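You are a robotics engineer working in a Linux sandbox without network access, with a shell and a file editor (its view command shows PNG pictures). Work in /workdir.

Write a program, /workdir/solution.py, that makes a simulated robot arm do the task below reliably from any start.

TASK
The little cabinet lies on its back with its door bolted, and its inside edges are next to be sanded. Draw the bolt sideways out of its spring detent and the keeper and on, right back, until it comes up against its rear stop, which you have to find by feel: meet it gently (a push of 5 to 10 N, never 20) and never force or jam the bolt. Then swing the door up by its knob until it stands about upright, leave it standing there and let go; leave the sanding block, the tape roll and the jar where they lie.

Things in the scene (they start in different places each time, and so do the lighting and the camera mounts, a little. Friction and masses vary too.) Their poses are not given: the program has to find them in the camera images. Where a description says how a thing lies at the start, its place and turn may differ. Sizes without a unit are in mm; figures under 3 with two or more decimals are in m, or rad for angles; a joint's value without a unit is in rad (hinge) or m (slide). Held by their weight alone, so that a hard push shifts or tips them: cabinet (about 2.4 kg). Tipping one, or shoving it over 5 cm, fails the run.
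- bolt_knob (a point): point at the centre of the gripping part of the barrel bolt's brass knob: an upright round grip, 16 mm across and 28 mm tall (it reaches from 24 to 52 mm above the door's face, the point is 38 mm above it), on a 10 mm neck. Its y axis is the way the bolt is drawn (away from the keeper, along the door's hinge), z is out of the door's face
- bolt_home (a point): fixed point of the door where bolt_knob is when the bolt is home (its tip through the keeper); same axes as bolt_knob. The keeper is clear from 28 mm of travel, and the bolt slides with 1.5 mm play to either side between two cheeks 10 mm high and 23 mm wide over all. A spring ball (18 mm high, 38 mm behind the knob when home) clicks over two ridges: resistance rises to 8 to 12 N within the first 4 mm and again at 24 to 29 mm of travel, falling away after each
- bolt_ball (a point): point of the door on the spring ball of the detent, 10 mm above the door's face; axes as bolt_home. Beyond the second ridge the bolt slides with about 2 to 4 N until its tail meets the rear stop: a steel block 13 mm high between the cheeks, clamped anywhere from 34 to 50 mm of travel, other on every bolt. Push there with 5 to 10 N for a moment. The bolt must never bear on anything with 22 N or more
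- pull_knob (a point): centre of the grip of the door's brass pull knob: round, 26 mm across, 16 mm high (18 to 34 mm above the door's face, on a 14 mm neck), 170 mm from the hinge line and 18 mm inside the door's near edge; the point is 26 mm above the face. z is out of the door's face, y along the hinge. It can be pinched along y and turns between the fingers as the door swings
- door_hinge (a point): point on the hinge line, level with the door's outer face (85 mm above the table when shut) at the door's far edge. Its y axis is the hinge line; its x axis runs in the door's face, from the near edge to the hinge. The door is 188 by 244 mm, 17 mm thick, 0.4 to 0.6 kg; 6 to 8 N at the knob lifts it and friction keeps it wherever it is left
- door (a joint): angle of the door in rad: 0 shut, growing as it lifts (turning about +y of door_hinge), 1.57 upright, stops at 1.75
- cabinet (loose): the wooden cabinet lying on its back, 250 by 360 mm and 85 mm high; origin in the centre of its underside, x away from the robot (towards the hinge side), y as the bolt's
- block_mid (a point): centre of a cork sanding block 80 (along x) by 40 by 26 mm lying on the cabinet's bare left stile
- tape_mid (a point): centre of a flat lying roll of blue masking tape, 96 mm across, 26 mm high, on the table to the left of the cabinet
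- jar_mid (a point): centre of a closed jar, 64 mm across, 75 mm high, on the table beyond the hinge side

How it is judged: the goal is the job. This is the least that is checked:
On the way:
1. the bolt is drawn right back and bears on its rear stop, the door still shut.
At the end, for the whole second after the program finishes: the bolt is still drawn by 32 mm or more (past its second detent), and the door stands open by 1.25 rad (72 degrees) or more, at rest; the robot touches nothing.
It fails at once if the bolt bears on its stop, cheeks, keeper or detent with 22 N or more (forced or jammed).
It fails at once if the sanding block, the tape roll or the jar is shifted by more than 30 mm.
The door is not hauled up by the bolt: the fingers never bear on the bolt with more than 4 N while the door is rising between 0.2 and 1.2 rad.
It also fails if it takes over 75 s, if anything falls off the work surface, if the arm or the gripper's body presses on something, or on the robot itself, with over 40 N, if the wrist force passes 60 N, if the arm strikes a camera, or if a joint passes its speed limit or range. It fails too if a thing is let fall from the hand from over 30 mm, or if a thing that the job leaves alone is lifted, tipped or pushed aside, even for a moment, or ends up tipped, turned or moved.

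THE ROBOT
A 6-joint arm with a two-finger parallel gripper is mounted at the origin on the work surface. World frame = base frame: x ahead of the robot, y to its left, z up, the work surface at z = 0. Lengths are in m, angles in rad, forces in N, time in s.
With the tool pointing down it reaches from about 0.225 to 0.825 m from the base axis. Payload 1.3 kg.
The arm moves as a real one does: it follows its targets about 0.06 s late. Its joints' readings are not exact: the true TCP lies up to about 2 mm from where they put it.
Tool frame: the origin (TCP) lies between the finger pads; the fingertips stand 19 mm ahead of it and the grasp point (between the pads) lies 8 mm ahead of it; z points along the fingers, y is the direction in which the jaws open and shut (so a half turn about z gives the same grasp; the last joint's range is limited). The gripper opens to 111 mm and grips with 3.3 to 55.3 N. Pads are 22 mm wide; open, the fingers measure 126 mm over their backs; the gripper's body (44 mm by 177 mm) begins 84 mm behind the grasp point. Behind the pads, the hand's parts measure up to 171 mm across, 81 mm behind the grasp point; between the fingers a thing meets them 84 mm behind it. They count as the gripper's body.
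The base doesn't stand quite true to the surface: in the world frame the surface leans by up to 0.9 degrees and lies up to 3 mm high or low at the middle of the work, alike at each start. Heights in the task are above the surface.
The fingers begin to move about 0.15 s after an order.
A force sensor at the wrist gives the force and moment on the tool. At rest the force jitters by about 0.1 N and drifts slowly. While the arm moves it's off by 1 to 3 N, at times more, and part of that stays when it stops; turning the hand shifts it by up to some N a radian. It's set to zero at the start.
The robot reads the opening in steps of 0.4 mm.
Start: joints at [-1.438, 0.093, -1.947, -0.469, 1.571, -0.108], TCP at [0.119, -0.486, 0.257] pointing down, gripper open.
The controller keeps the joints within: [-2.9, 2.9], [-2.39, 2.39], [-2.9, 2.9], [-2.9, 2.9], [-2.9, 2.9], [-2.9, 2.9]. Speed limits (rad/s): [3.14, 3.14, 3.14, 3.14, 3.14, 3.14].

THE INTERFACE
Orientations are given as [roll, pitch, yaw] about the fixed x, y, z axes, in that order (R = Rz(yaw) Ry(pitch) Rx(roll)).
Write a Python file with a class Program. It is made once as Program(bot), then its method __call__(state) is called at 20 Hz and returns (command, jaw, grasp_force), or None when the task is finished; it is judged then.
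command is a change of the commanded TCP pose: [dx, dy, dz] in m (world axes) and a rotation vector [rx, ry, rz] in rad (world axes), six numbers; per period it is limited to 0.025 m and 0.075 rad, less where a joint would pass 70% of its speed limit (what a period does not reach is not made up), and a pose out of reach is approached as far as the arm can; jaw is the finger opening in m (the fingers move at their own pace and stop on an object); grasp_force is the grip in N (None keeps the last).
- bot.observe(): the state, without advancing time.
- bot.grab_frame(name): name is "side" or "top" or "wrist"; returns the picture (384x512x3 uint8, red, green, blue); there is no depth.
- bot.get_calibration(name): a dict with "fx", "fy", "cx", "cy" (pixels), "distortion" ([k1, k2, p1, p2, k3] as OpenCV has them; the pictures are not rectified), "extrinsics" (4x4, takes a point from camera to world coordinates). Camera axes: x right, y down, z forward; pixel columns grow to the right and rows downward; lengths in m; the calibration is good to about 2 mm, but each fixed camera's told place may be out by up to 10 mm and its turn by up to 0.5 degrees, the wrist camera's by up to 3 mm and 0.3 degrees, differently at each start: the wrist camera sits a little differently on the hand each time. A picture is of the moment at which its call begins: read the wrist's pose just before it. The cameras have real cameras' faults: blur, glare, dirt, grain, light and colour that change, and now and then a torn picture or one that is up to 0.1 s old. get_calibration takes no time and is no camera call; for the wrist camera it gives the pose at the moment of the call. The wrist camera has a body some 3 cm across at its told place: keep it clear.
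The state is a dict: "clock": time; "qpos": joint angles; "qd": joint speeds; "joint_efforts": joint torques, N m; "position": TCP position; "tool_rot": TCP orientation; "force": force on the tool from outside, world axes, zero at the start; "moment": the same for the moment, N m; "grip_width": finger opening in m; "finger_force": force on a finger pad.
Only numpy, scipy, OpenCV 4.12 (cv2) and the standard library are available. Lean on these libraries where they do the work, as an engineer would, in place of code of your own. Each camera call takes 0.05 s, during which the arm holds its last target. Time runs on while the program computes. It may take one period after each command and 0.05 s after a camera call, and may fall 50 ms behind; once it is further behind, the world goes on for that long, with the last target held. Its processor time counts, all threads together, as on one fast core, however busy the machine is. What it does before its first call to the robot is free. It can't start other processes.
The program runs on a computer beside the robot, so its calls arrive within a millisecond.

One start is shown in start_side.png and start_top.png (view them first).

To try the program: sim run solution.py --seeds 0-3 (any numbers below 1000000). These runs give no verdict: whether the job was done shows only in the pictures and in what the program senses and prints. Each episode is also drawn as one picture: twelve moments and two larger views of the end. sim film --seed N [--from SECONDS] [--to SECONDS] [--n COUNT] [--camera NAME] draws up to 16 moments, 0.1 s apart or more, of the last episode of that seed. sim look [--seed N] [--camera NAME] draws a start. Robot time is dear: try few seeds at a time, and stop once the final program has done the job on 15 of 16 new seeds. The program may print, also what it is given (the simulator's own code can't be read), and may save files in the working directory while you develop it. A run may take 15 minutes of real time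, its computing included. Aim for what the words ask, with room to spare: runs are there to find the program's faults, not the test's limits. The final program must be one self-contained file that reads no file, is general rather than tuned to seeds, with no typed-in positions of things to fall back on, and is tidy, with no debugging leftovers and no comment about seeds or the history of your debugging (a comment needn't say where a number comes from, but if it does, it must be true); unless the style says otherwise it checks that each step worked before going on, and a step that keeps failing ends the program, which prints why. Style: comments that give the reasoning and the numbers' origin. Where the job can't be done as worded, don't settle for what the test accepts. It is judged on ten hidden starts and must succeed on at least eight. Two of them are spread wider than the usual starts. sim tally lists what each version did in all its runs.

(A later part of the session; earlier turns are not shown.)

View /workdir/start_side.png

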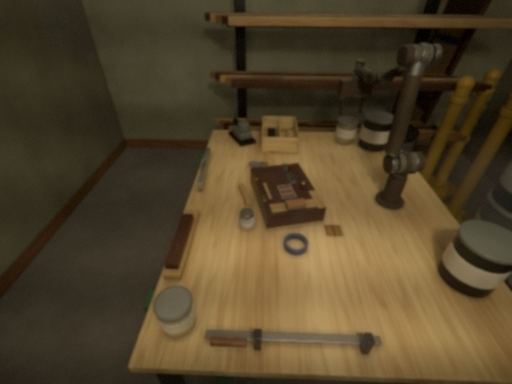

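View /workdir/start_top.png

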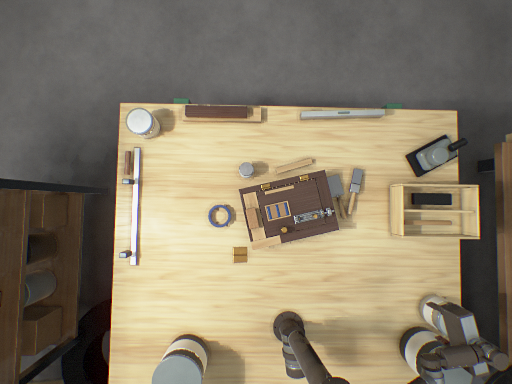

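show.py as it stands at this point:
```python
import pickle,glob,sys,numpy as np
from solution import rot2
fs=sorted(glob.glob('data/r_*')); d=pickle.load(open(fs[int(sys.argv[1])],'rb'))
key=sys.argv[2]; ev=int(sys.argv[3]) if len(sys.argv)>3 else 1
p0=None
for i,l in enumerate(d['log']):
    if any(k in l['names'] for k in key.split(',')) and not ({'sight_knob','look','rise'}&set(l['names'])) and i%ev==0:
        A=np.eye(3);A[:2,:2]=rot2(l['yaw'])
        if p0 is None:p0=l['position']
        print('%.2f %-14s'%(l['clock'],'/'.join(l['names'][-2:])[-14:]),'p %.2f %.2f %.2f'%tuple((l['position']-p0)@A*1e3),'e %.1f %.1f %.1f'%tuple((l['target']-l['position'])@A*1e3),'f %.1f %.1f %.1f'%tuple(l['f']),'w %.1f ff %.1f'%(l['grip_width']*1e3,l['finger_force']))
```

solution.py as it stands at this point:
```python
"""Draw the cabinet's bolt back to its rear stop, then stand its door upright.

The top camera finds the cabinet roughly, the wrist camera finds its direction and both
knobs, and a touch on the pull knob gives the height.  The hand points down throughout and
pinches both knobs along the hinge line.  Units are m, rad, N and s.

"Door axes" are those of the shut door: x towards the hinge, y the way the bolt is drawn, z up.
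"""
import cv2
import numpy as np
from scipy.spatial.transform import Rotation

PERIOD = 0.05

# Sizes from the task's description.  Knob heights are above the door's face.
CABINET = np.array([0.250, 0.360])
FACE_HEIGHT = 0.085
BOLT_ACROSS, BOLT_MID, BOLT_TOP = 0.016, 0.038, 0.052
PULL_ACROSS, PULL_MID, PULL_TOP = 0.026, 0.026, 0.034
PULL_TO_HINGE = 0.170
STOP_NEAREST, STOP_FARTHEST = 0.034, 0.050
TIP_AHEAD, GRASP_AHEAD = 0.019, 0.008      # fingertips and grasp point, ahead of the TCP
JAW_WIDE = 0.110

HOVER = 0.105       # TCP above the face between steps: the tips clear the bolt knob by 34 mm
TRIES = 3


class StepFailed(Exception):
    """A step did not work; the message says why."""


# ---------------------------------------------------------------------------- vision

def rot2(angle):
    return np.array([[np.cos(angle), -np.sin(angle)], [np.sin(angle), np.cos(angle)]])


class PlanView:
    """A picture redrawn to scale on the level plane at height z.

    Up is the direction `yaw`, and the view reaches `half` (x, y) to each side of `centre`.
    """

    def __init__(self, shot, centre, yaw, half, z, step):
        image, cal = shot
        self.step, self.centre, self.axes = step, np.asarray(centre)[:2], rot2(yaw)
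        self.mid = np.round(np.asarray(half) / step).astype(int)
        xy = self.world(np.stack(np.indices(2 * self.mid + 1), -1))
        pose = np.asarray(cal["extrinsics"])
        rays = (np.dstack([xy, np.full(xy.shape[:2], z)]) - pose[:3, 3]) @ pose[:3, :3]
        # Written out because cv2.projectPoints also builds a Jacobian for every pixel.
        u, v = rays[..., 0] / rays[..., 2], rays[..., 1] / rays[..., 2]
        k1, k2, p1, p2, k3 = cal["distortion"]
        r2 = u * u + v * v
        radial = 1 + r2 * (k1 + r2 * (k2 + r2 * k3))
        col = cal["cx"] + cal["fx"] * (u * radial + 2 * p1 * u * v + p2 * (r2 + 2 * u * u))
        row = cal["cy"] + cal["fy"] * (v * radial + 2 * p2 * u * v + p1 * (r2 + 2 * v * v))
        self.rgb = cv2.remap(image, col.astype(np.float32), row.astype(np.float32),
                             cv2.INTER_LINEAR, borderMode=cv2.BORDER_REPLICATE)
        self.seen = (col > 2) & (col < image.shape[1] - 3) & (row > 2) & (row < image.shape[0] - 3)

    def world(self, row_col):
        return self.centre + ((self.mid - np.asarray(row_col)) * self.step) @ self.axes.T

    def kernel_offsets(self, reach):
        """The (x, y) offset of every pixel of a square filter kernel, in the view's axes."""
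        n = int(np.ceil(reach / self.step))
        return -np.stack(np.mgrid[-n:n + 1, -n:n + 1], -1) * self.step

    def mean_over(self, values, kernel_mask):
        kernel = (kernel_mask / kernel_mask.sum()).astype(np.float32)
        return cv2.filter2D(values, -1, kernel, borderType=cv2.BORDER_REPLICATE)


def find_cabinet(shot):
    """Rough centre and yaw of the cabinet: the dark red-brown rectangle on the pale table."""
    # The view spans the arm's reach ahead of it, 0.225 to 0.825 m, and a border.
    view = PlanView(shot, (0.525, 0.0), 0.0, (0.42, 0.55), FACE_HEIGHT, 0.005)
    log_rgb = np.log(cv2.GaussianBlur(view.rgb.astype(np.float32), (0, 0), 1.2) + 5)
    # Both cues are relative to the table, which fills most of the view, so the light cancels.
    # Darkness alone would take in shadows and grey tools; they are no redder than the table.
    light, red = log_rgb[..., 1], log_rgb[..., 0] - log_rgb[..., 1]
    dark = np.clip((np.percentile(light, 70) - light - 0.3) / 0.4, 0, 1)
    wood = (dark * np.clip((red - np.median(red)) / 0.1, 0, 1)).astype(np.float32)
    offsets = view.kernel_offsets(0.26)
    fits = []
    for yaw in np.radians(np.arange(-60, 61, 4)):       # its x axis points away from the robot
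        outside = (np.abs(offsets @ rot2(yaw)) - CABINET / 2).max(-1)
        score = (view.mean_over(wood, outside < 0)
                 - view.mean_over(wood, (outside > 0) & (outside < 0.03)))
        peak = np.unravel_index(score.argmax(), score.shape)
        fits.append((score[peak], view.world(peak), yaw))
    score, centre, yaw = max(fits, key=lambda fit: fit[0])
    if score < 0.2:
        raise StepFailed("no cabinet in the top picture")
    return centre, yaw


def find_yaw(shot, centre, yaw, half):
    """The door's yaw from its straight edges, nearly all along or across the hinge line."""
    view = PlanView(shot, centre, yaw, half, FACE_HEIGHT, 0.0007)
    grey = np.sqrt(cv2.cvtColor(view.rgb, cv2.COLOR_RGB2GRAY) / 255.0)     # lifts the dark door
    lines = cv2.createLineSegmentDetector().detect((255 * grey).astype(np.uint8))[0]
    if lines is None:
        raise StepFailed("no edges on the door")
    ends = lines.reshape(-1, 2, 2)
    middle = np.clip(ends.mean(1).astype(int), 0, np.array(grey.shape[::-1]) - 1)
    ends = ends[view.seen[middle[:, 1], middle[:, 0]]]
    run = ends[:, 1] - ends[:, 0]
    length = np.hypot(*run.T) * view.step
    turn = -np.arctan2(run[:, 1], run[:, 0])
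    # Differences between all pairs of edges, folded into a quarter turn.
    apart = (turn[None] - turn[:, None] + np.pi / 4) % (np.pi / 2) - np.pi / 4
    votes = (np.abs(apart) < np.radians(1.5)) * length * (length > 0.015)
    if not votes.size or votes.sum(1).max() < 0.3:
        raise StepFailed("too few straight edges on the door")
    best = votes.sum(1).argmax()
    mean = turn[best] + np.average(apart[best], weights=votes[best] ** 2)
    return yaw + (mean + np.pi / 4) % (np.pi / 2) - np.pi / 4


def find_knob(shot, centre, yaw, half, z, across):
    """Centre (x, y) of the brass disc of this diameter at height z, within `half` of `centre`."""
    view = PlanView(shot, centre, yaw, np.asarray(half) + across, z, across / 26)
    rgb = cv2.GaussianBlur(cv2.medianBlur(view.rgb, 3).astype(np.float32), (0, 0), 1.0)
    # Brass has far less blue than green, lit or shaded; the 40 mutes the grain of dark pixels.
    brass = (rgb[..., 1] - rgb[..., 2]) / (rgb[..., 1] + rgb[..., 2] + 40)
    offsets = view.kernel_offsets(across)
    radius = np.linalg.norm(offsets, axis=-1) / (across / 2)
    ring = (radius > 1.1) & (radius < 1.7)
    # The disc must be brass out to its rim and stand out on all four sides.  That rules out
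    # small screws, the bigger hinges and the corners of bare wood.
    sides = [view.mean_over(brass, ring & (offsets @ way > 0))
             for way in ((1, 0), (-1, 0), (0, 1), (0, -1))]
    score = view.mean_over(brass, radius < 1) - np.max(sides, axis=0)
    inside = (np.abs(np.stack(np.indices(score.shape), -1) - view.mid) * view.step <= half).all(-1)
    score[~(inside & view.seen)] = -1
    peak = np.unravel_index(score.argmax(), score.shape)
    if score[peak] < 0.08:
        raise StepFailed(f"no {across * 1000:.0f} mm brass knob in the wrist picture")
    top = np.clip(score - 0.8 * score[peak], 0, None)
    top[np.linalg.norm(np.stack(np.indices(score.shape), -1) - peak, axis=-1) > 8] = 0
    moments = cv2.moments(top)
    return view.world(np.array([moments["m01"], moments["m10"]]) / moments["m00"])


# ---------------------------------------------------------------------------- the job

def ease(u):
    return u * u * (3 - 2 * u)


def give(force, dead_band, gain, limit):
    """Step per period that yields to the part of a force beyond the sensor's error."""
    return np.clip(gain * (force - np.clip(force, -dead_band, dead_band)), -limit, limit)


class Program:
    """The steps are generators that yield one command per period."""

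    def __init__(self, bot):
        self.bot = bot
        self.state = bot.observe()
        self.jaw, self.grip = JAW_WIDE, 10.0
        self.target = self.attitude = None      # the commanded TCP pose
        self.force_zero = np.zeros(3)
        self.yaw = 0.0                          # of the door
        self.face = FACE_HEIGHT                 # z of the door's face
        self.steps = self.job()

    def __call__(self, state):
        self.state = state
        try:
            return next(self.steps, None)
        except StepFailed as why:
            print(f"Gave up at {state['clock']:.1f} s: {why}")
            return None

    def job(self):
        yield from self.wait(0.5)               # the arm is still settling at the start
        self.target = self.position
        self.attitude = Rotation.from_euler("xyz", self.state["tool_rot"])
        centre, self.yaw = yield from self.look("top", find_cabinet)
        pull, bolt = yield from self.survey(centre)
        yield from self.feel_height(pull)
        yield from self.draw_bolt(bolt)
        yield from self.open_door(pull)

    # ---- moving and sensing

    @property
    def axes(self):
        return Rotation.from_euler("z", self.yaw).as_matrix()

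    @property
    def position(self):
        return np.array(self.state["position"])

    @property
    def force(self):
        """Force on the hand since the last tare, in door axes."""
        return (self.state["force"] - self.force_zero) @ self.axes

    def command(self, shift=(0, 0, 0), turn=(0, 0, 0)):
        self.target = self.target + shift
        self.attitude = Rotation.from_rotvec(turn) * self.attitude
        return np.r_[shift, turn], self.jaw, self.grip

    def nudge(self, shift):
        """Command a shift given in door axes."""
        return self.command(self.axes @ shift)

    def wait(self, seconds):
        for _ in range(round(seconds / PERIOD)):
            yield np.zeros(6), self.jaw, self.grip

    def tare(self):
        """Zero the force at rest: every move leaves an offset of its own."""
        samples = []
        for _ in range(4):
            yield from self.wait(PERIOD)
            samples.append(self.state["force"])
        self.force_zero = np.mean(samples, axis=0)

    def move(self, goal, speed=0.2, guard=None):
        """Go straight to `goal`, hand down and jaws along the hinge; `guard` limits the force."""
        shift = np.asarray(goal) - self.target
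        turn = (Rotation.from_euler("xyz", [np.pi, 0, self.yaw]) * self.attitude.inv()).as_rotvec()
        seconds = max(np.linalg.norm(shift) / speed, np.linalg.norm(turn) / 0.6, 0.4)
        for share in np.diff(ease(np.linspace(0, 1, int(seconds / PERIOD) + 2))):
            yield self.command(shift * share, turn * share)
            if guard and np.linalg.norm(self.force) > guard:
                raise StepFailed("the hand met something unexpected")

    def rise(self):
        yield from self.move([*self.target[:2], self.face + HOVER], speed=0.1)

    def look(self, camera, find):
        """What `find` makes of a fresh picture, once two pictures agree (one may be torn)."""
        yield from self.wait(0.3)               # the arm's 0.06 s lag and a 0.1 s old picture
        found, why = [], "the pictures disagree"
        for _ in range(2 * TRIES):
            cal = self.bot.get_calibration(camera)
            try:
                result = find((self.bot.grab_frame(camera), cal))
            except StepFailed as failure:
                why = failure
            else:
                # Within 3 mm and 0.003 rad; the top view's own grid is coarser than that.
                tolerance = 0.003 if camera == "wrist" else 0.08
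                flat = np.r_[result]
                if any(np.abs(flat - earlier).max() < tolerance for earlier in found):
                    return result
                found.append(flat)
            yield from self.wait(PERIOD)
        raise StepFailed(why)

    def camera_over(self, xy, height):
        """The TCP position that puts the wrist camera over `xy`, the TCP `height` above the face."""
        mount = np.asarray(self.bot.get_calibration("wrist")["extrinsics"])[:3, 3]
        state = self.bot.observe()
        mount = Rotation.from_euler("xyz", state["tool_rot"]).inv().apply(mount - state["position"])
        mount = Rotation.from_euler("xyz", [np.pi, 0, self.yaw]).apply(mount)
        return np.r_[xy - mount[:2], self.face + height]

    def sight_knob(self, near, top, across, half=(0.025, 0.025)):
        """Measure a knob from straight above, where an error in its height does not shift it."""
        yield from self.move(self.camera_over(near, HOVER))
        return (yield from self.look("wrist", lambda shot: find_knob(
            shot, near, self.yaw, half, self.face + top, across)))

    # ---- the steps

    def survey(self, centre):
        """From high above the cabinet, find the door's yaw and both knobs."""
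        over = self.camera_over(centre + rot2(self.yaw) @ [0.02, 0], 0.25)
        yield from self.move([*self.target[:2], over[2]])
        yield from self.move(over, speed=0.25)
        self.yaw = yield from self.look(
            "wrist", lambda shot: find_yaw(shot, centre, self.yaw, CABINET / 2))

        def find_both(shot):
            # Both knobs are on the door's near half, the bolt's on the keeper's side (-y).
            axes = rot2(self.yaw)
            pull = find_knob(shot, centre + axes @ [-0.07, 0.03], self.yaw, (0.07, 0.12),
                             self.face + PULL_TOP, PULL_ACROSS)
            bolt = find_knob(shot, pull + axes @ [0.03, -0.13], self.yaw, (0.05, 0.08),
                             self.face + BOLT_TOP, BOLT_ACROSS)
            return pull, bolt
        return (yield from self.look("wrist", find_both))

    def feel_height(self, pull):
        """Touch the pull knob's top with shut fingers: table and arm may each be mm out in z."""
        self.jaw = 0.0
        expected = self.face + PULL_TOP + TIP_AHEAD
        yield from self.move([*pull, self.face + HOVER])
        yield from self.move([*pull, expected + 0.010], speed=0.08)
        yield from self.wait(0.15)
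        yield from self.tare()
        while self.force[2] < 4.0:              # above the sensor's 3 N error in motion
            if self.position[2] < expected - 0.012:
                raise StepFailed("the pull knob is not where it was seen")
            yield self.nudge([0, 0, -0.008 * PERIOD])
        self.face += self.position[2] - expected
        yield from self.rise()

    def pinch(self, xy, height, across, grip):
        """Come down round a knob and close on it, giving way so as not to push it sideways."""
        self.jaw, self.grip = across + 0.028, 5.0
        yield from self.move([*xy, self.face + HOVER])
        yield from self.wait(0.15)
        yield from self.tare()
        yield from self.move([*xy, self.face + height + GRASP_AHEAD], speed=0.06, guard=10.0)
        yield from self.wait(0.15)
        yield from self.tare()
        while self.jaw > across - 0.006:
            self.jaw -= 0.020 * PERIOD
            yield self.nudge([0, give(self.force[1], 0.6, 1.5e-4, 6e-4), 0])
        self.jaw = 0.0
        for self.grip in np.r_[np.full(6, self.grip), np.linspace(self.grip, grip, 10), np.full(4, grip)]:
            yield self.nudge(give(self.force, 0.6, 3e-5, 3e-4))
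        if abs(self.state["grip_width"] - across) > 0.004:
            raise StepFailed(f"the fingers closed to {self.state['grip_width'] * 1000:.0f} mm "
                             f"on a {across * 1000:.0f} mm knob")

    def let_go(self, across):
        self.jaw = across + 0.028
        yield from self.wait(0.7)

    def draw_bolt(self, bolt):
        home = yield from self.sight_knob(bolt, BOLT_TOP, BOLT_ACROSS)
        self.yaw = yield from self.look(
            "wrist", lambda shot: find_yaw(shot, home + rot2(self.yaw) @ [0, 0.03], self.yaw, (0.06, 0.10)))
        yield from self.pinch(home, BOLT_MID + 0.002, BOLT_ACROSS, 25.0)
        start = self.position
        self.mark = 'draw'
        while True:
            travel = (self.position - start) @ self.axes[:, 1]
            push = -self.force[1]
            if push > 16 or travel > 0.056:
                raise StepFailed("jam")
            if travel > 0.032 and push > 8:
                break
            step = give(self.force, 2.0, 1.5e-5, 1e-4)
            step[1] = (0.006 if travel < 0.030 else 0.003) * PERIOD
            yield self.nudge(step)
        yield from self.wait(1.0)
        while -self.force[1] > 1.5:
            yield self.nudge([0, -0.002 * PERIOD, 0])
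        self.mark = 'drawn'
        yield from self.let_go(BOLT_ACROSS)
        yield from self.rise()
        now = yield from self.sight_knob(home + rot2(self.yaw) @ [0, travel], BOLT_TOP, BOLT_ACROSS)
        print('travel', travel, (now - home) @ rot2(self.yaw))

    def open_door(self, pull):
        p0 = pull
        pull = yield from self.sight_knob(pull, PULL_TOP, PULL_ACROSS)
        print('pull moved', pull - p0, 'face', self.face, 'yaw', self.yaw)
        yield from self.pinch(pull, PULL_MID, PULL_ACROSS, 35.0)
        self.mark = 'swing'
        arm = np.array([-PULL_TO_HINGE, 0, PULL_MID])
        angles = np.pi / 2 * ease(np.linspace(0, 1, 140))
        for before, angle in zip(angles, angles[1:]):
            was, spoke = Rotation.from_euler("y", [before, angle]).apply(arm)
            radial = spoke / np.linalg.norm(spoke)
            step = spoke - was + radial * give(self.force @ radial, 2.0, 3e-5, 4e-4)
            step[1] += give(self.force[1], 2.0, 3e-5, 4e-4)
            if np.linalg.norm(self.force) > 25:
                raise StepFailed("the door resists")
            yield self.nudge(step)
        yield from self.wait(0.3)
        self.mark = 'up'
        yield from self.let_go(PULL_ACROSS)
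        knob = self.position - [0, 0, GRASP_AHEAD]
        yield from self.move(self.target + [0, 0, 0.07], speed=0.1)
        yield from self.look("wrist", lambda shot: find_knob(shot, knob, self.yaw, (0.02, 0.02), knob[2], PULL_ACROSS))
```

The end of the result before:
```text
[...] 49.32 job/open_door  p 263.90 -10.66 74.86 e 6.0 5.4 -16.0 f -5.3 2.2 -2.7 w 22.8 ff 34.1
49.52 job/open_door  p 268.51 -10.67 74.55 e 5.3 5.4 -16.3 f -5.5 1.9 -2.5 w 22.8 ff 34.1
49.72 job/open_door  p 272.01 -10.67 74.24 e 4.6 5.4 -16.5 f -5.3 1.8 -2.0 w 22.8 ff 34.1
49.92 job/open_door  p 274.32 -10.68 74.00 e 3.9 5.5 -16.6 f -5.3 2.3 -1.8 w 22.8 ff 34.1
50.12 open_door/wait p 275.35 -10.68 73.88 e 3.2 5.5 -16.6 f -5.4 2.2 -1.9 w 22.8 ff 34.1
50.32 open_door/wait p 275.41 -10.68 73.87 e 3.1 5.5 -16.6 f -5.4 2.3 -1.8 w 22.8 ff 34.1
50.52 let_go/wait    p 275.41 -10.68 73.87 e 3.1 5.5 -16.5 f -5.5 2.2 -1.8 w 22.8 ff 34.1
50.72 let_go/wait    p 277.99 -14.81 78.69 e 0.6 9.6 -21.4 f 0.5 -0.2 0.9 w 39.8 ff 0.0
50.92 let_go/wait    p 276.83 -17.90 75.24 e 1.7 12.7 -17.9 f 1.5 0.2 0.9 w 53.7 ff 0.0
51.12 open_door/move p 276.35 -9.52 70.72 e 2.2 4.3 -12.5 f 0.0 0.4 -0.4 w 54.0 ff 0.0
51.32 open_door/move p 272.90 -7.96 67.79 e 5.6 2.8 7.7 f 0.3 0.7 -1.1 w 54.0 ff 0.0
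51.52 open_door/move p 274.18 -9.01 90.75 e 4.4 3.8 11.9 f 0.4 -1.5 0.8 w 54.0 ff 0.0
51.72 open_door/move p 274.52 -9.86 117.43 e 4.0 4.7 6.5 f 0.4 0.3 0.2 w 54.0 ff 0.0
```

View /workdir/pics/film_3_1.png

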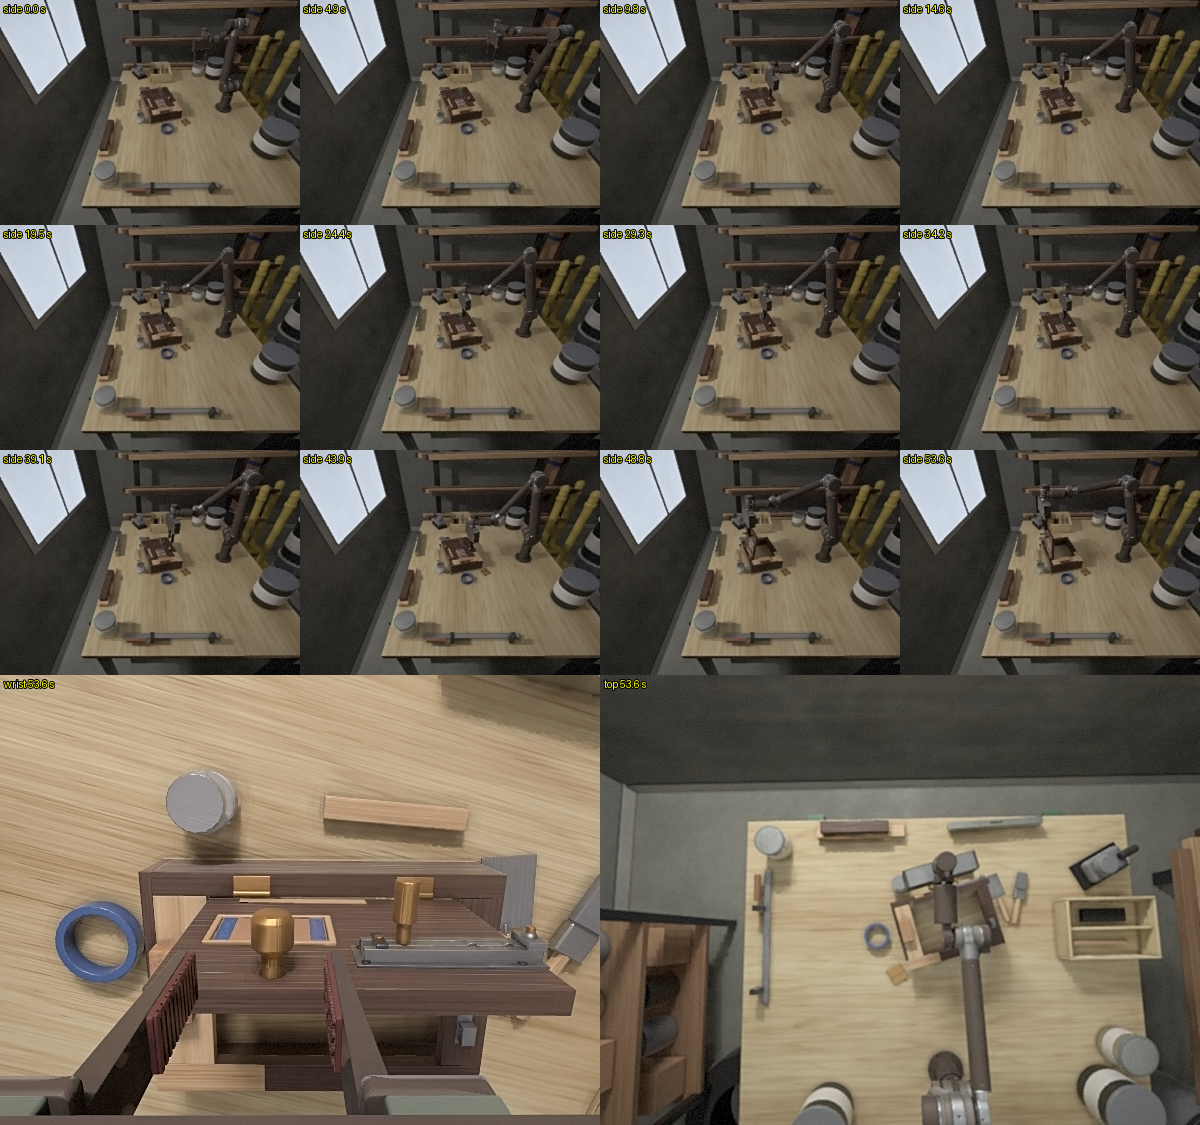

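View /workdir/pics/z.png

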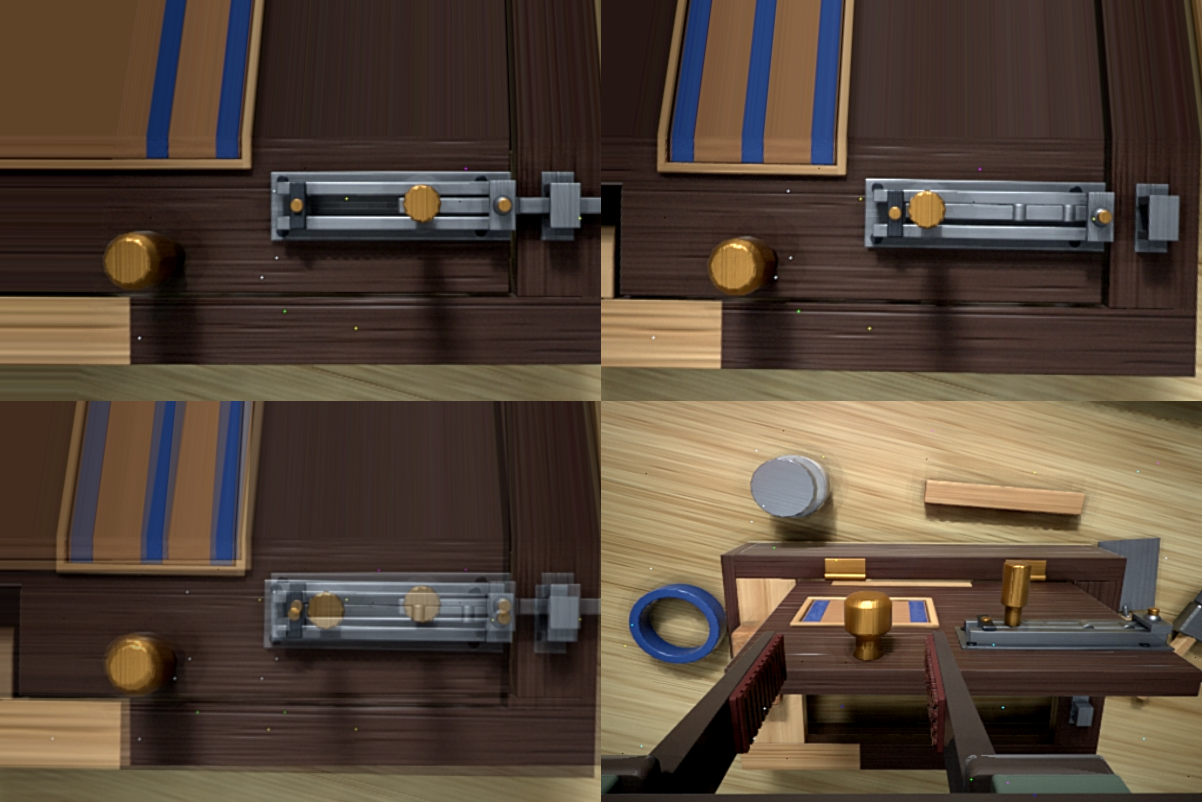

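```bash
cd /workdir; python3 - <<'E'
s=open('solution.py').read()
a=s.index('    def feel_height'); 
s=s[:a]+'''    def feel_height(self, pull):
        """Touch the pull knob's top with shut fingers: table and arm may each be mm out in z."""
        self.jaw = 0.0
        expected = self.face + PULL_TOP + TIP_AHEAD
        yield from self.move([*pull, self.face + HOVER])
        yield from self.move([*pull, expected + 0.012], speed=0.08)
        yield from self.tare()
        while self.force[2] < 4.0:              # above the sensor's 3 N error in motion
            if self.position[2] < expected - 0.012:
                raise StepFailed("the pull knob is not where it was seen")
            yield self.nudge([0, 0, -0.008 * PERIOD])
        self.face += self.position[2] - expected
        yield from self.rise()

    def pinch(self, xy, height, across, grip):
        """Come down round a knob and close on it, giving way so as not to push it sideways."""
        self.jaw, self.grip = across + JAW_SPARE, 5.0
        yield from self.move([*xy, self.face + HOVER])
        yield from self.tare()
        yield from self.move([*xy, self.face + height + GRASP_AHEAD], speed=0.06, guard=10.0)
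        yield from self.tare()
        while self.jaw > across - 0.006:
            self.jaw -= 0.025 * PERIOD
            yield self.nudge(give(self.force) * [0, 2, 0])
        self.jaw = 0.0
        for self.grip in np.r_[np.full(4, self.grip), np.linspace(self.grip, grip, 8), np.full(4, grip)]:
            yield self.nudge(give(self.force))
        if abs(self.state["grip_width"] - across) > 0.004:
            raise StepFailed(f"the fingers closed to {self.state['grip_width'] * 1000:.0f} mm "
                             f"on a {across * 1000:.0f} mm knob")

    def let_go(self, across):
        """Unload the arm, or it would spring against the knob as the fingers open; then open."""
        for _ in range(round(2.0 / PERIOD)):
            if np.linalg.norm(self.force) < 2.0:
                break
            yield self.nudge(1.5 * give(self.force))
        self.jaw = across + JAW_SPARE
        yield from self.wait(0.6)

    def slide_to_stop(self):
        start = self.position
        press = np.array([0, 0, 6.0])
        for _ in range(12):
            yield self.nudge(give(self.force - press))
        while True:
            travel = (self.position - start) @ self.axes[:, 1]
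            push = -self.force[1]
            if push > 16 or travel > 0.060:
                raise StepFailed("jam")
            if travel > 0.0315 and push > 8:
                break
            step = give(self.force - press)
            step[1] = (0.007 if travel < 0.022 else 0.004) * PERIOD
            yield self.nudge(step)
        yield from self.wait(1.0)
        return travel

    def draw_bolt(self, bolt):
        home = yield from self.sight_knob(bolt, BOLT_TOP, BOLT_ACROSS)
        self.yaw = yield from self.look(
            "wrist", lambda shot: find_yaw(shot, home + rot2(self.yaw) @ [0, 0.03], self.yaw, (0.06, 0.10)))
        yield from self.pinch(home, BOLT_MID, BOLT_ACROSS, 25.0)
        travel = yield from self.slide_to_stop()
        yield from self.let_go(BOLT_ACROSS)
        yield from self.rise()
        now = yield from self.sight_knob(home + rot2(self.yaw) @ [0, travel], BOLT_TOP, BOLT_ACROSS)
        print('travel', travel, (now - home) @ rot2(self.yaw))

    def open_door(self, pull):
        p0 = pull
        pull = yield from self.sight_knob(pull, PULL_TOP, PULL_ACROSS)
        y0 = self.yaw
        self.yaw = yield from self.look(
            "wrist", lambda shot: find_yaw(shot, pull, self.yaw, (0.08, 0.12)))
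        print('pull moved', (pull - p0) @ rot2(self.yaw), 'face', self.face, 'yaw', y0, self.yaw)
        yield from self.pinch(pull, PULL_MID, PULL_ACROSS, 35.0)
        arm = np.array([-PULL_TO_HINGE, 0, PULL_MID])
        angles = np.pi / 2 * ease(np.linspace(0, 1, 140))
        for before, angle in zip(angles, angles[1:]):
            was, spoke = Rotation.from_euler("y", [before, angle]).apply(arm)
            along = (spoke - was) / np.linalg.norm(spoke - was)
            if np.linalg.norm(self.force) > 25:
                raise StepFailed("the door resists")
            yield self.nudge(spoke - was + give(self.force - along * (self.force @ along)))
        yield from self.wait(0.3)
        knob = self.position - [0, 0, GRASP_AHEAD]
        yield from self.let_go(PULL_ACROSS)
        yield from self.move(self.target + [0, 0, 0.07], speed=0.1)
        k = yield from self.look("wrist", lambda shot: find_knob(shot, knob, self.yaw, (0.02, 0.02), knob[2], PULL_ACROSS))
        print('knob', (k - pull) @ rot2(self.yaw), (k - knob[:2]) @ rot2(self.yaw))
'''
s=s.replace('''def give(force, dead_band, gain, limit):
    """Step per period that yields to the part of a force beyond the sensor's error."""
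    return np.clip(gain * (force - np.clip(force, -dead_band, dead_band)), -limit, limit)''','''def give(force):
    """Step per period that yields to a force."""
    return np.clip(6e-5 * (force - np.clip(force, -0.5, 0.5)), -4e-4, 4e-4)''')
s=s.replace("JAW_WIDE = 0.110\n","JAW_WIDE = 0.110\nJAW_SPARE = 0.028\n")
s=s.replace('''        samples = []
''','''        yield from self.wait(0.15)
        samples = []
''')
s=s.replace('''        yield from self.wait(0.5)               # the arm is still settling at the start
        self.target = self.position
        self.attitude = Rotation.from_euler("xyz", self.state["tool_rot"])
''','''        self.adopt_pose()
''')
s=s.replace('''        yield from self.feel_height(pull)
''','''        pull = yield from self.sight_knob(pull, PULL_TOP, PULL_ACROSS)
        yield from self.feel_height(pull)
''')
s=s.replace('''    def command(self''','''    def adopt_pose(self):
        """Take the measured pose for the commanded one, which the robot does not report."""
        self.target = self.position
        self.attitude = Rotation.from_euler("xyz", self.state["tool_rot"])

    def command(self''')
s=s.replace('''CABINET / 2))

        def find_both''','''CABINET / 2))
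        # At the start the arm hangs about 1 cm off its command; having moved, it has caught up.
        self.adopt_pose()

        def find_both''')
open('solution.py','w').write(s)
E
cat solution.py dbg_tail.py > dbg.py; sim run dbg.py --seeds 1-1;  python3 show.py -1 draw_bolt 3 | tail -n +12; python3 show.py -1 open_door 6
```

```text
seed 1: ran (48.9 s, 0.2 s of it while the program computed)
  peaks (forces smoothed over 0.04 s; joint_speed as a share of its limit): {'wrist_N': 14.02, 'joint_speed': 0.31}
  printed:
    travel 0.04431986367246933 [0.00090542 0.04395325]
    pull moved [-2.75435040e-06 -2.87542921e-05] face 0.08969548253172695 yaw 0.25842149672793147 0.2584225318625877
    knob [0.19232878 0.00387946] [-0.00804662  0.00156944]
    data/r_179922340075.pkl
seed 1 drawn, picture: /workdir/pics/film_4_1.png
1 run
14.15 pinch/move     p 78.82 -17.37 -52.84 e -0.1 0.7 -4.6 f 0.7 -0.3 -0.1 w 44.0 ff 0.0
14.30 tare/wait      p 78.71 -17.30 -58.71 e 0.0 0.6 -0.4 f -0.1 -0.1 -0.5 w 44.0 ff 0.0
14.45 tare/wait      p 78.98 -17.47 -58.93 e -0.2 0.8 -0.2 f -0.3 0.1 -0.2 w 44.0 ff 0.0
14.60 tare/wait      p 78.94 -17.45 -58.97 e -0.2 0.8 -0.2 f 0.0 0.0 -0.4 w 44.0 ff 0.0
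14.75 raw_bolt/pinch p 78.92 -17.44 -59.01 e -0.2 0.8 -0.1 f 0.2 -0.2 0.1 w 44.0 ff 0.0
14.90 raw_bolt/pinch p 78.90 -17.42 -59.04 e -0.2 0.8 -0.1 f 0.1 -0.1 0.1 w 42.1 ff 0.0
15.05 raw_bolt/pinch p 78.89 -17.41 -59.05 e -0.2 0.7 -0.1 f 0.0 0.1 0.1 w 38.6 ff 0.0
15.20 raw_bolt/pinch p 78.90 -17.41 -59.05 e -0.2 0.8 -0.1 f 0.0 -0.2 0.1 w 34.7 ff 0.0
15.35 raw_bolt/pinch p 78.90 -17.42 -59.03 e -0.2 0.8 -0.1 f 0.1 -0.2 0.1 w 30.9 ff 0.0
15.50 raw_bolt/pinch p 78.91 -17.43 -59.01 e -0.2 0.8 -0.1 f 0.2 -0.3 0.1 w 27.0 ff 0.0
15.65 raw_bolt/pinch p 78.93 -17.44 -59.00 e -0.2 0.8 -0.1 f 0.0 -0.3 0.0 w 23.5 ff 0.0
15.80 raw_bolt/pinch p 78.93 -17.44 -58.99 e -0.2 0.8 -0.1 f 0.1 -0.3 -0.1 w 19.7 ff 0.0
15.95 raw_bolt/pinch p 78.67 -17.87 -58.97 e 0.1 1.2 -0.2 f 0.5 0.1 0.4 w 15.8 ff 0.9
16.10 raw_bolt/pinch p 78.66 -17.90 -58.97 e 0.1 1.2 -0.2 f -0.1 -0.3 0.5 w 15.8 ff 5.0
16.25 raw_bolt/pinch p 78.66 -17.90 -58.97 e 0.1 1.2 -0.2 f -0.1 -0.2 0.3 w 15.8 ff 5.0
16.40 raw_bolt/pinch p 78.66 -17.91 -58.97 e 0.1 1.2 -0.2 f -0.1 -0.3 0.4 w 15.8 ff 10.7
16.55 raw_bolt/pinch p 78.66 -17.91 -58.97 e 0.1 1.2 -0.2 f -0.2 -0.1 0.3 w 15.4 ff 19.3
16.70 raw_bolt/pinch p 78.66 -17.91 -58.97 e 0.1 1.3 -0.2 f -0.2 -0.2 0.3 w 15.4 ff 25.0
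16.85 /slide_to_stop p 78.66 -17.91 -58.96 e 0.1 1.3 -0.5 f -0.2 -0.2 0.3 w 15.4 ff 25.0
17.00 /slide_to_stop p 78.62 -17.91 -58.98 e 0.1 1.2 -1.4 f 0.4 -0.6 0.8 w 15.4 ff 25.0
17.15 /slide_to_stop p 79.00 -17.93 -59.08 e -0.4 1.3 -1.6 f -1.1 0.8 4.1 w 15.4 ff 25.0
17.30 /slide_to_stop p 79.35 -17.93 -59.12 e -0.9 1.3 -1.7 f -1.3 0.7 5.4 w 15.4 ff 25.0
17.45 /slide_to_stop p 79.40 -17.93 -59.15 e -1.0 1.7 -1.7 f -1.3 0.8 6.4 w 15.4 ff 25.0
17.60 /slide_to_stop p 79.36 -17.91 -59.15 e -1.1 2.7 -1.7 f -0.7 0.2 6.6 w 15.4 ff 25.0
17.75 /slide_to_stop p 79.32 -17.87 -59.16 e -1.1 3.8 -1.7 f -0.0 -0.3 6.7 w 15.4 ff 25.0
17.90 /slide_to_stop p 79.28 -17.88 -59.18 e -1.0 4.8 -1.6 f 0.4 -0.2 7.0 w 15.4 ff 25.0
18.05 /slide_to_stop p 79.25 -17.86 -59.18 e -1.0 5.8 -1.4 f 0.9 -0.7 7.2 w 15.4 ff 25.0
18.20 /slide_to_stop p 79.16 -17.79 -59.19 e -0.8 6.8 -1.3 f 1.2 -1.4 7.7 w 15.4 ff 25.0
18.35 /slide_to_stop p 79.05 -17.67 -59.21 e -0.6 7.7 -0.9 f 0.8 -2.1 8.4 w 15.4 ff 25.1
18.50 /slide_to_stop p 78.99 -17.38 -59.24 e -0.5 8.5 -0.4 f -0.3 -2.2 9.6 w 15.4 ff 25.1
18.65 /slide_to_stop p 78.91 -16.81 -59.21 e -0.4 9.0 -0.0 f 0.6 -3.1 8.0 w 15.4 ff 25.1
18.80 /slide_to_stop p 78.61 -16.39 -59.19 e -0.1 9.6 0.1 f 0.9 -4.0 7.2 w 15.4 ff 25.1
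18.95 /slide_to_stop p 78.33 -16.07 -59.18 e 0.3 10.4 0.2 f 1.1 -4.9 6.7 w 15.4 ff 25.1
19.10 /slide_to_stop p 78.06 -15.71 -59.19 e 0.7 11.0 0.2 f 0.8 -5.4 6.6 w 15.4 ff 25.1
19.25 /slide_to_stop p 77.78 -15.23 -59.20 e 1.0 11.6 0.3 f 0.9 -6.1 7.0 w 15.4 ff 25.2
19.40 /slide_to_stop p 77.72 -13.71 -59.24 e 1.0 11.1 0.5 f 0.2 -5.1 7.4 w 15.4 ff 25.1
19.55 /slide_to_stop p 78.51 -10.29 -59.29 e 0.2 8.8 0.8 f -0.4 -1.8 7.9 w 15.4 ff 25.1
19.70 /slide_to_stop p 79.72 -6.72 -59.24 e -1.0 6.3 1.0 f 0.6 -1.1 7.0 w 15.4 ff 25.0
19.85 /slide_to_stop p 79.33 -6.46 -59.24 e -0.5 7.0 1.0 f 0.8 -1.6 6.6 w 15.4 ff 25.0
20.00 /slide_to_stop p 78.99 -6.08 -59.25 e -0.2 7.7 1.1 f 0.3 -2.2 6.8 w 15.4 ff 25.0
20.15 /slide_to_stop p 78.72 -5.36 -59.26 e 0.1 8.0 1.1 f -0.1 -2.4 7.0 w 15.4 ff 25.0
20.30 /slide_to_stop p 78.57 -4.39 -59.27 e 0.3 8.1 1.2 f -0.1 -2.4 6.5 w 15.4 ff 25.0
20.45 /slide_to_stop p 78.49 -3.35 -59.28 e 0.3 8.1 1.2 f 0.4 -2.3 6.3 w 15.4 ff 25.0
20.60 /slide_to_stop p 78.44 -2.29 -59.28 e 0.4 8.1 1.3 f -0.1 -2.7 6.9 w 15.4 ff 25.0
20.75 /slide_to_stop p 78.38 -1.20 -59.29 e 0.4 8.1 1.4 f -0.0 -2.6 6.9 w 15.4 ff 25.0
20.90 /slide_to_stop p 78.32 -0.10 -59.29 e 0.5 8.0 1.5 f -0.3 -3.1 6.6 w 15.4 ff 25.0
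21.05 /slide_to_stop p 78.26 0.97 -59.30 e 0.6 8.0 1.5 f 0.1 -2.6 6.9 w 15.4 ff 25.0
21.20 /slide_to_stop p 78.21 2.07 -59.31 e 0.6 8.0 1.5 f 0.2 -2.5 6.4 w 15.4 ff 25.0
21.35 /slide_to_stop p 78.21 3.10 -59.31 e 0.6 8.0 1.6 f -0.0 -2.4 6.7 w 15.4 ff 25.0
21.50 /slide_to_stop p 78.20 4.17 -59.32 e 0.6 7.8 1.6 f -0.1 -2.4 6.6 w 15.4 ff 25.0
21.65 /slide_to_stop p 78.18 4.96 -59.32 e 0.6 7.6 1.7 f 0.3 -2.4 6.7 w 15.4 ff 25.0
21.80 /slide_to_stop p 78.16 5.59 -59.33 e 0.7 7.6 1.7 f 0.4 -2.3 6.8 w 15.4 ff 25.0
21.95 /slide_to_stop p 78.13 6.21 -59.33 e 0.7 7.6 1.8 f 0.2 -2.3 6.5 w 15.4 ff 25.0
22.10 /slide_to_stop p 78.09 6.79 -59.33 e 0.7 7.6 1.8 f 0.3 -2.3 6.5 w 15.4 ff 25.0
22.25 /slide_to_stop p 78.04 7.06 -59.33 e 0.8 7.9 1.8 f 0.6 -2.9 6.2 w 15.4 ff 25.0
22.40 /slide_to_stop p 77.95 7.27 -59.32 e 0.9 8.3 1.8 f 0.6 -3.3 6.0 w 15.4 ff 25.0
22.55 /slide_to_stop p 77.17 8.38 -59.26 e 1.7 7.8 1.5 f 0.7 -5.8 3.5 w 15.4 ff 25.1
22.70 /slide_to_stop p 77.39 11.30 -59.33 e 1.5 5.5 1.4 f -0.6 -4.6 4.6 w 15.4 ff 25.0
22.85 /slide_to_stop p 79.09 17.47 -59.32 e -0.2 -0.1 1.1 f 0.9 -1.5 3.3 w 15.4 ff 25.0
23.00 /slide_to_stop p 78.88 17.69 -59.31 e 0.1 0.3 0.7 f 0.7 -1.4 3.2 w 15.4 ff 25.0
23.15 /slide_to_stop p 78.77 17.79 -59.31 e 0.3 0.8 0.2 f 0.7 -1.9 3.1 w 15.4 ff 25.0
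23.30 /slide_to_stop p 78.77 17.83 -59.32 e 0.3 1.3 -0.2 f 0.6 -2.1 3.4 w 15.4 ff 25.0
23.45 /slide_to_stop p 78.79 18.05 -59.34 e 0.3 1.7 -0.5 f -0.0 -2.2 4.1 w 15.4 ff 25.0
23.60 /slide_to_stop p 79.00 18.64 -59.36 e 0.1 1.7 -0.7 f -0.0 -2.2 4.5 w 15.4 ff 25.0
23.75 /slide_to_stop p 79.23 19.30 -59.37 e -0.1 1.7 -0.8 f -0.1 -2.4 4.8 w 15.4 ff 25.0
23.90 /slide_to_stop p 79.48 20.05 -59.40 e -0.4 1.5 -0.8 f 0.0 -2.4 5.5 w 15.4 ff 25.0
24.05 /slide_to_stop p 79.65 20.68 -59.42 e -0.5 1.5 -0.8 f 0.1 -2.2 6.0 w 15.4 ff 25.0
24.20 /slide_to_stop p 79.68 21.06 -59.45 e -0.6 1.7 -0.7 f -0.5 -2.5 7.0 w 15.4 ff 25.0
24.35 /slide_to_stop p 79.67 21.69 -59.44 e -0.6 1.7 -0.7 f -0.4 -2.9 6.4 w 15.4 ff 25.0
24.50 /slide_to_stop p 79.66 22.41 -59.44 e -0.5 1.6 -0.7 f 0.1 -2.4 6.2 w 15.4 ff 25.0
24.65 /slide_to_stop p 79.66 23.05 -59.45 e -0.5 1.5 -0.7 f 0.0 -2.0 6.1 w 15.4 ff 25.0
24.80 /slide_to_stop p 79.65 23.63 -59.45 e -0.5 1.6 -0.7 f -0.0 -2.2 6.1 w 15.4 ff 25.0
24.95 /slide_to_stop p 79.64 24.21 -59.46 e -0.5 1.6 -0.7 f -0.0 -2.4 6.1 w 15.4 ff 25.0
25.10 /slide_to_stop p 79.64 24.82 -59.46 e -0.5 1.6 -0.7 f 0.2 -2.5 6.3 w 15.4 ff 25.0
25.25 /slide_to_stop p 79.63 25.40 -59.46 e -0.5 1.6 -0.7 f 0.1 -2.4 6.4 w 15.4 ff 25.0
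25.40 /slide_to_stop p 79.62 26.00 -59.47 e -0.5 1.6 -0.7 f -0.0 -2.3 6.4 w 15.4 ff 25.0
25.55 /slide_to_stop p 79.61 26.20 -59.45 e -0.5 2.0 -0.7 f 0.7 -3.3 5.4 w 15.4 ff 25.0
25.70 /slide_to_stop p 79.57 26.24 -59.44 e -0.3 2.5 -0.7 f 1.7 -4.5 5.0 w 15.4 ff 25.0
25.85 /slide_to_stop p 79.56 26.28 -59.43 e -0.0 3.1 -0.8 f 2.1 -5.4 5.0 w 15.4 ff 25.0
26.00 /slide_to_stop p 79.57 26.31 -59.43 e 0.2 3.7 -0.9 f 1.9 -6.1 4.9 w 15.4 ff 25.0
26.15 /slide_to_stop p 79.58 26.34 -59.42 e 0.5 4.2 -1.1 f 1.5 -6.7 4.5 w 15.4 ff 25.0
26.30 /slide_to_stop p 79.60 26.36 -59.42 e 0.6 4.8 -1.3 f 1.2 -7.1 4.4 w 15.4 ff 25.0
26.45 /slide_to_stop p 79.59 26.39 -59.42 e 0.8 5.4 -1.5 f 1.4 -7.8 4.4 w 15.4 ff 25.0
26.60 e_to_stop/wait p 79.59 26.41 -59.42 e 0.8 5.6 -1.6 f 1.4 -8.3 4.3 w 15.4 ff 25.0
26.75 e_to_stop/wait p 79.59 26.41 -59.42 e 0.8 5.6 -1.6 f 1.3 -8.3 4.3 w 15.4 ff 25.0
26.90 e_to_stop/wait p 79.59 26.41 -59.42 e 0.8 5.6 -1.6 f 1.4 -8.3 4.4 w 15.4 ff 25.0
27.05 e_to_stop/wait p 79.59 26.41 -59.42 e 0.8 5.6 -1.6 f 1.3 -8.3 4.5 w 15.4 ff 25.0
27.20 e_to_stop/wait p 79.59 26.41 -59.42 e 0.8 5.6 -1.6 f 1.3 -8.3 4.4 w 15.4 ff 25.0
27.35 e_to_stop/wait p 79.59 26.41 -59.42 e 0.8 5.6 -1.6 f 1.3 -8.4 4.5 w 15.4 ff 25.0
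27.50 e_to_stop/wait p 79.59 26.41 -59.42 e 0.8 5.6 -1.6 f 1.2 -8.3 4.4 w 15.4 ff 25.0
27.65 aw_bolt/let_go p 79.59 26.41 -59.42 e 1.0 3.8 -0.6 f 1.3 -8.4 4.2 w 15.4 ff 25.0
27.80 aw_bolt/let_go p 79.56 26.42 -59.42 e 1.4 2.0 0.5 f 2.4 -8.9 4.3 w 15.4 ff 25.0
27.95 aw_bolt/let_go p 79.52 26.41 -59.41 e 1.8 0.2 1.5 f 1.5 -8.4 4.2 w 15.4 ff 25.0
28.10 aw_bolt/let_go p 79.54 26.34 -59.40 e 2.1 -1.5 2.5 f 1.5 -6.7 4.1 w 15.4 ff 25.0
28.25 aw_bolt/let_go p 79.56 26.28 -59.39 e 2.2 -2.8 3.4 f 1.1 -5.3 3.6 w 15.4 ff 25.0
28.40 aw_bolt/let_go p 79.60 26.18 -59.37 e 2.3 -3.8 4.1 f -0.1 -3.6 3.1 w 15.4 ff 25.0
28.55 let_go/wait    p 79.64 26.07 -59.27 e 2.2 -4.1 4.1 f -0.4 -1.7 0.4 w 15.4 ff 25.1
28.70 let_go/wait    p 79.73 26.00 -59.23 e 2.1 -4.0 4.1 f -1.4 0.5 -1.3 w 15.4 ff 25.2
28.85 let_go/wait    p 82.84 24.94 -55.90 e -1.0 -2.9 0.8 f 0.5 -0.5 0.6 w 32.8 ff 0.0
29.00 let_go/wait    p 81.66 22.31 -55.66 e 0.2 -0.3 0.5 f 0.8 -0.1 0.6 w 43.6 ff 0.0
31.95 pinch/move     p 0.00 0.00 0.00 e 2.6 0.0 0.1 f -0.1 -0.1 0.3 w 44.0 ff 0.0
32.30 pinch/move     p 39.65 -9.76 -0.60 e 28.4 -2.8 0.7 f 0.8 -0.4 0.6 w 53.3 ff 0.0
32.60 tare/wait      p 75.09 -18.36 0.16 e 2.8 3.9 -0.0 f -0.0 -0.5 -0.1 w 54.0 ff 0.0
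32.90 pinch/move     p 76.96 -16.65 -0.18 e 0.9 2.2 -2.8 f 0.5 0.3 0.4 w 54.0 ff 0.0
33.20 pinch/move     p 79.62 -15.83 -12.51 e -1.7 1.3 -9.8 f 0.4 -0.2 -0.0 w 54.0 ff 0.0
33.50 pinch/move     p 78.74 -15.40 -38.90 e -0.8 0.9 -9.5 f -0.2 0.2 0.1 w 54.0 ff 0.0
33.80 pinch/move     p 78.41 -15.26 -62.44 e -0.5 0.8 -5.4 f 0.4 0.0 -0.6 w 54.0 ff 0.0
34.10 tare/wait      p 78.16 -15.09 -70.73 e -0.3 0.6 -0.2 f 0.3 -0.1 -0.3 w 54.0 ff 0.0
34.40 pen_door/pinch p 78.23 -15.14 -70.65 e -0.3 0.7 -0.2 f 0.1 0.0 -0.0 w 54.0 ff 0.0
34.70 pen_door/pinch p 78.21 -15.07 -70.71 e -0.3 0.6 -0.2 f -0.1 0.0 0.2 w 49.8 ff 0.0
35.00 pen_door/pinch p 77.80 -14.92 -71.01 e 0.1 0.4 0.1 f -0.0 -0.2 0.2 w 42.1 ff 0.0
35.30 pen_door/pinch p 77.79 -14.91 -71.03 e 0.1 0.4 0.2 f 0.0 0.2 0.1 w 34.7 ff 0.0
35.60 pen_door/pinch p 77.73 -15.25 -70.98 e 0.2 0.8 0.1 f 0.1 -0.1 0.0 w 27.0 ff 0.3
35.90 pen_door/pinch p 77.69 -15.81 -70.94 e 0.4 0.8 -0.1 f 1.2 -1.4 -1.2 w 25.5 ff 5.0
36.20 pen_door/pinch p 77.72 -15.85 -71.00 e 0.4 0.5 -0.0 f -1.5 -1.1 2.2 w 25.1 ff 22.1
36.50 pen_door/pinch p 77.71 -15.88 -71.00 e -0.0 0.5 0.7 f -1.7 -0.4 2.7 w 25.1 ff 35.0
36.80 job/open_door  p 77.69 -15.90 -71.00 e 0.1 0.4 2.2 f 1.3 -1.0 2.7 w 25.1 ff 35.0
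37.10 job/open_door  p 77.52 -15.84 -70.85 e 2.7 -0.3 6.0 f 6.2 -2.3 -7.3 w 25.1 ff 35.0
37.40 job/open_door  p 77.78 -15.79 -68.09 e 5.9 -0.6 9.5 f 3.2 0.6 -8.2 w 25.1 ff 35.1
37.70 job/open_door  p 79.69 -15.68 -58.57 e 6.3 -0.4 8.7 f -5.6 2.1 -8.0 w 25.1 ff 35.0
38.00 job/open_door  p 82.47 -15.54 -47.88 e 6.1 -0.1 8.5 f -5.2 1.7 -8.8 w 25.1 ff 35.0
38.30 job/open_door  p 86.37 -15.41 -36.31 e 6.6 0.2 8.8 f -5.3 1.0 -8.0 w 25.1 ff 35.0
38.60 job/open_door  p 91.55 -15.24 -24.06 e 7.3 0.4 9.2 f -5.8 1.4 -8.1 w 25.1 ff 35.0
38.90 job/open_door  p 98.33 -15.05 -11.05 e 8.0 0.6 9.5 f -7.3 1.6 -7.7 w 25.1 ff 35.0
39.20 job/open_door  p 106.97 -14.84 2.49 e 8.5 0.9 9.4 f -7.7 2.1 -6.0 w 25.1 ff 35.0
39.50 job/open_door  p 117.88 -14.58 16.56 e 8.7 1.2 8.0 f -4.5 1.1 -8.0 w 25.1 ff 35.0
39.80 job/open_door  p 134.11 -14.23 33.30 e 6.5 1.0 1.7 f -7.7 2.6 -4.0 w 25.1 ff 35.0
40.10 job/open_door  p 148.41 -13.96 44.73 e 6.1 0.9 0.7 f -7.1 1.2 -6.2 w 25.1 ff 35.0
40.40 job/open_door  p 163.17 -13.71 54.23 e 6.3 1.0 -0.1 f -6.2 0.8 -5.0 w 25.1 ff 35.0
40.70 job/open_door  p 178.82 -13.47 62.21 e 6.2 0.8 -1.3 f -6.8 0.8 -5.2 w 25.1 ff 35.0
41.00 job/open_door  p 194.58 -13.23 68.40 e 5.9 0.9 -2.4 f -5.8 1.3 -3.8 w 25.1 ff 35.0
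41.30 job/open_door  p 210.02 -13.02 72.84 e 5.5 0.9 -3.6 f -5.7 1.2 -3.1 w 25.1 ff 35.0
41.60 job/open_door  p 224.72 -12.82 75.69 e 4.9 0.8 -4.5 f -6.2 0.6 -3.4 w 25.1 ff 35.0
41.90 job/open_door  p 238.39 -12.65 77.19 e 4.1 0.9 -5.6 f -6.0 1.1 -2.8 w 25.1 ff 35.0
42.20 job/open_door  p 250.52 -12.50 77.62 e 3.2 0.9 -6.4 f -6.4 0.6 -1.9 w 25.1 ff 35.0
42.50 job/open_door  p 260.79 -12.38 77.33 e 2.2 0.9 -7.1 f -5.9 0.3 -1.9 w 25.1 ff 35.0
42.80 job/open_door  p 268.96 -12.28 76.66 e 1.2 1.0 -7.8 f -5.9 0.4 -1.9 w 25.1 ff 35.0
43.10 job/open_door  p 274.76 -12.22 75.95 e -0.0 1.1 -8.2 f -6.1 1.1 -1.3 w 25.1 ff 35.0
43.40 job/open_door  p 277.84 -12.18 75.49 e -1.2 1.2 -8.5 f -5.9 0.7 -0.9 w 25.1 ff 35.0
43.70 open_door/wait p 278.27 -12.17 75.41 e -1.6 1.3 -8.5 f -5.5 0.8 -0.7 w 25.1 ff 35.0
44.00 en_door/let_go p 278.27 -12.17 75.41 e -3.8 1.4 -8.6 f -5.5 0.8 -0.7 w 25.1 ff 35.0
44.30 en_door/let_go p 278.26 -12.17 75.39 e -6.4 1.5 -8.6 f -4.7 0.7 1.0 w 25.1 ff 35.0
44.60 en_door/let_go p 277.40 -12.13 75.45 e -5.1 1.2 -6.8 f 3.2 -1.5 5.7 w 25.1 ff 35.0
44.90 en_door/let_go p 276.07 -12.14 75.64 e -2.2 0.4 -3.7 f 3.6 -2.3 6.7 w 25.1 ff 35.0
45.20 en_door/let_go p 274.95 -12.17 75.86 e 0.5 -0.5 -1.8 f 3.4 -2.1 3.0 w 25.1 ff 35.0
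45.50 en_door/let_go p 274.76 -12.25 75.88 e 1.2 -0.7 -0.5 f -2.4 0.2 4.3 w 25.1 ff 35.0
45.80 let_go/wait    p 274.78 -12.28 75.89 e 0.1 -0.6 1.0 f -2.4 0.8 3.4 w 25.1 ff 35.0
46.10 let_go/wait    p 274.97 -12.14 75.49 e -0.1 -0.7 1.4 f 0.4 0.8 -0.1 w 42.1 ff 0.0
46.40 open_door/move p 274.48 -14.83 75.46 e 0.4 2.0 2.3 f 0.0 0.5 -0.2 w 54.0 ff 0.0
46.70 open_door/move p 274.81 -14.87 88.83 e 0.1 2.0 19.6 f 0.6 -0.4 -1.8 w 54.0 ff 0.0
47.00 open_door/move p 275.75 -15.11 130.76 e -0.9 2.2 12.8 f -0.0 0.7 0.8 w 54.0 ff 0.0
```

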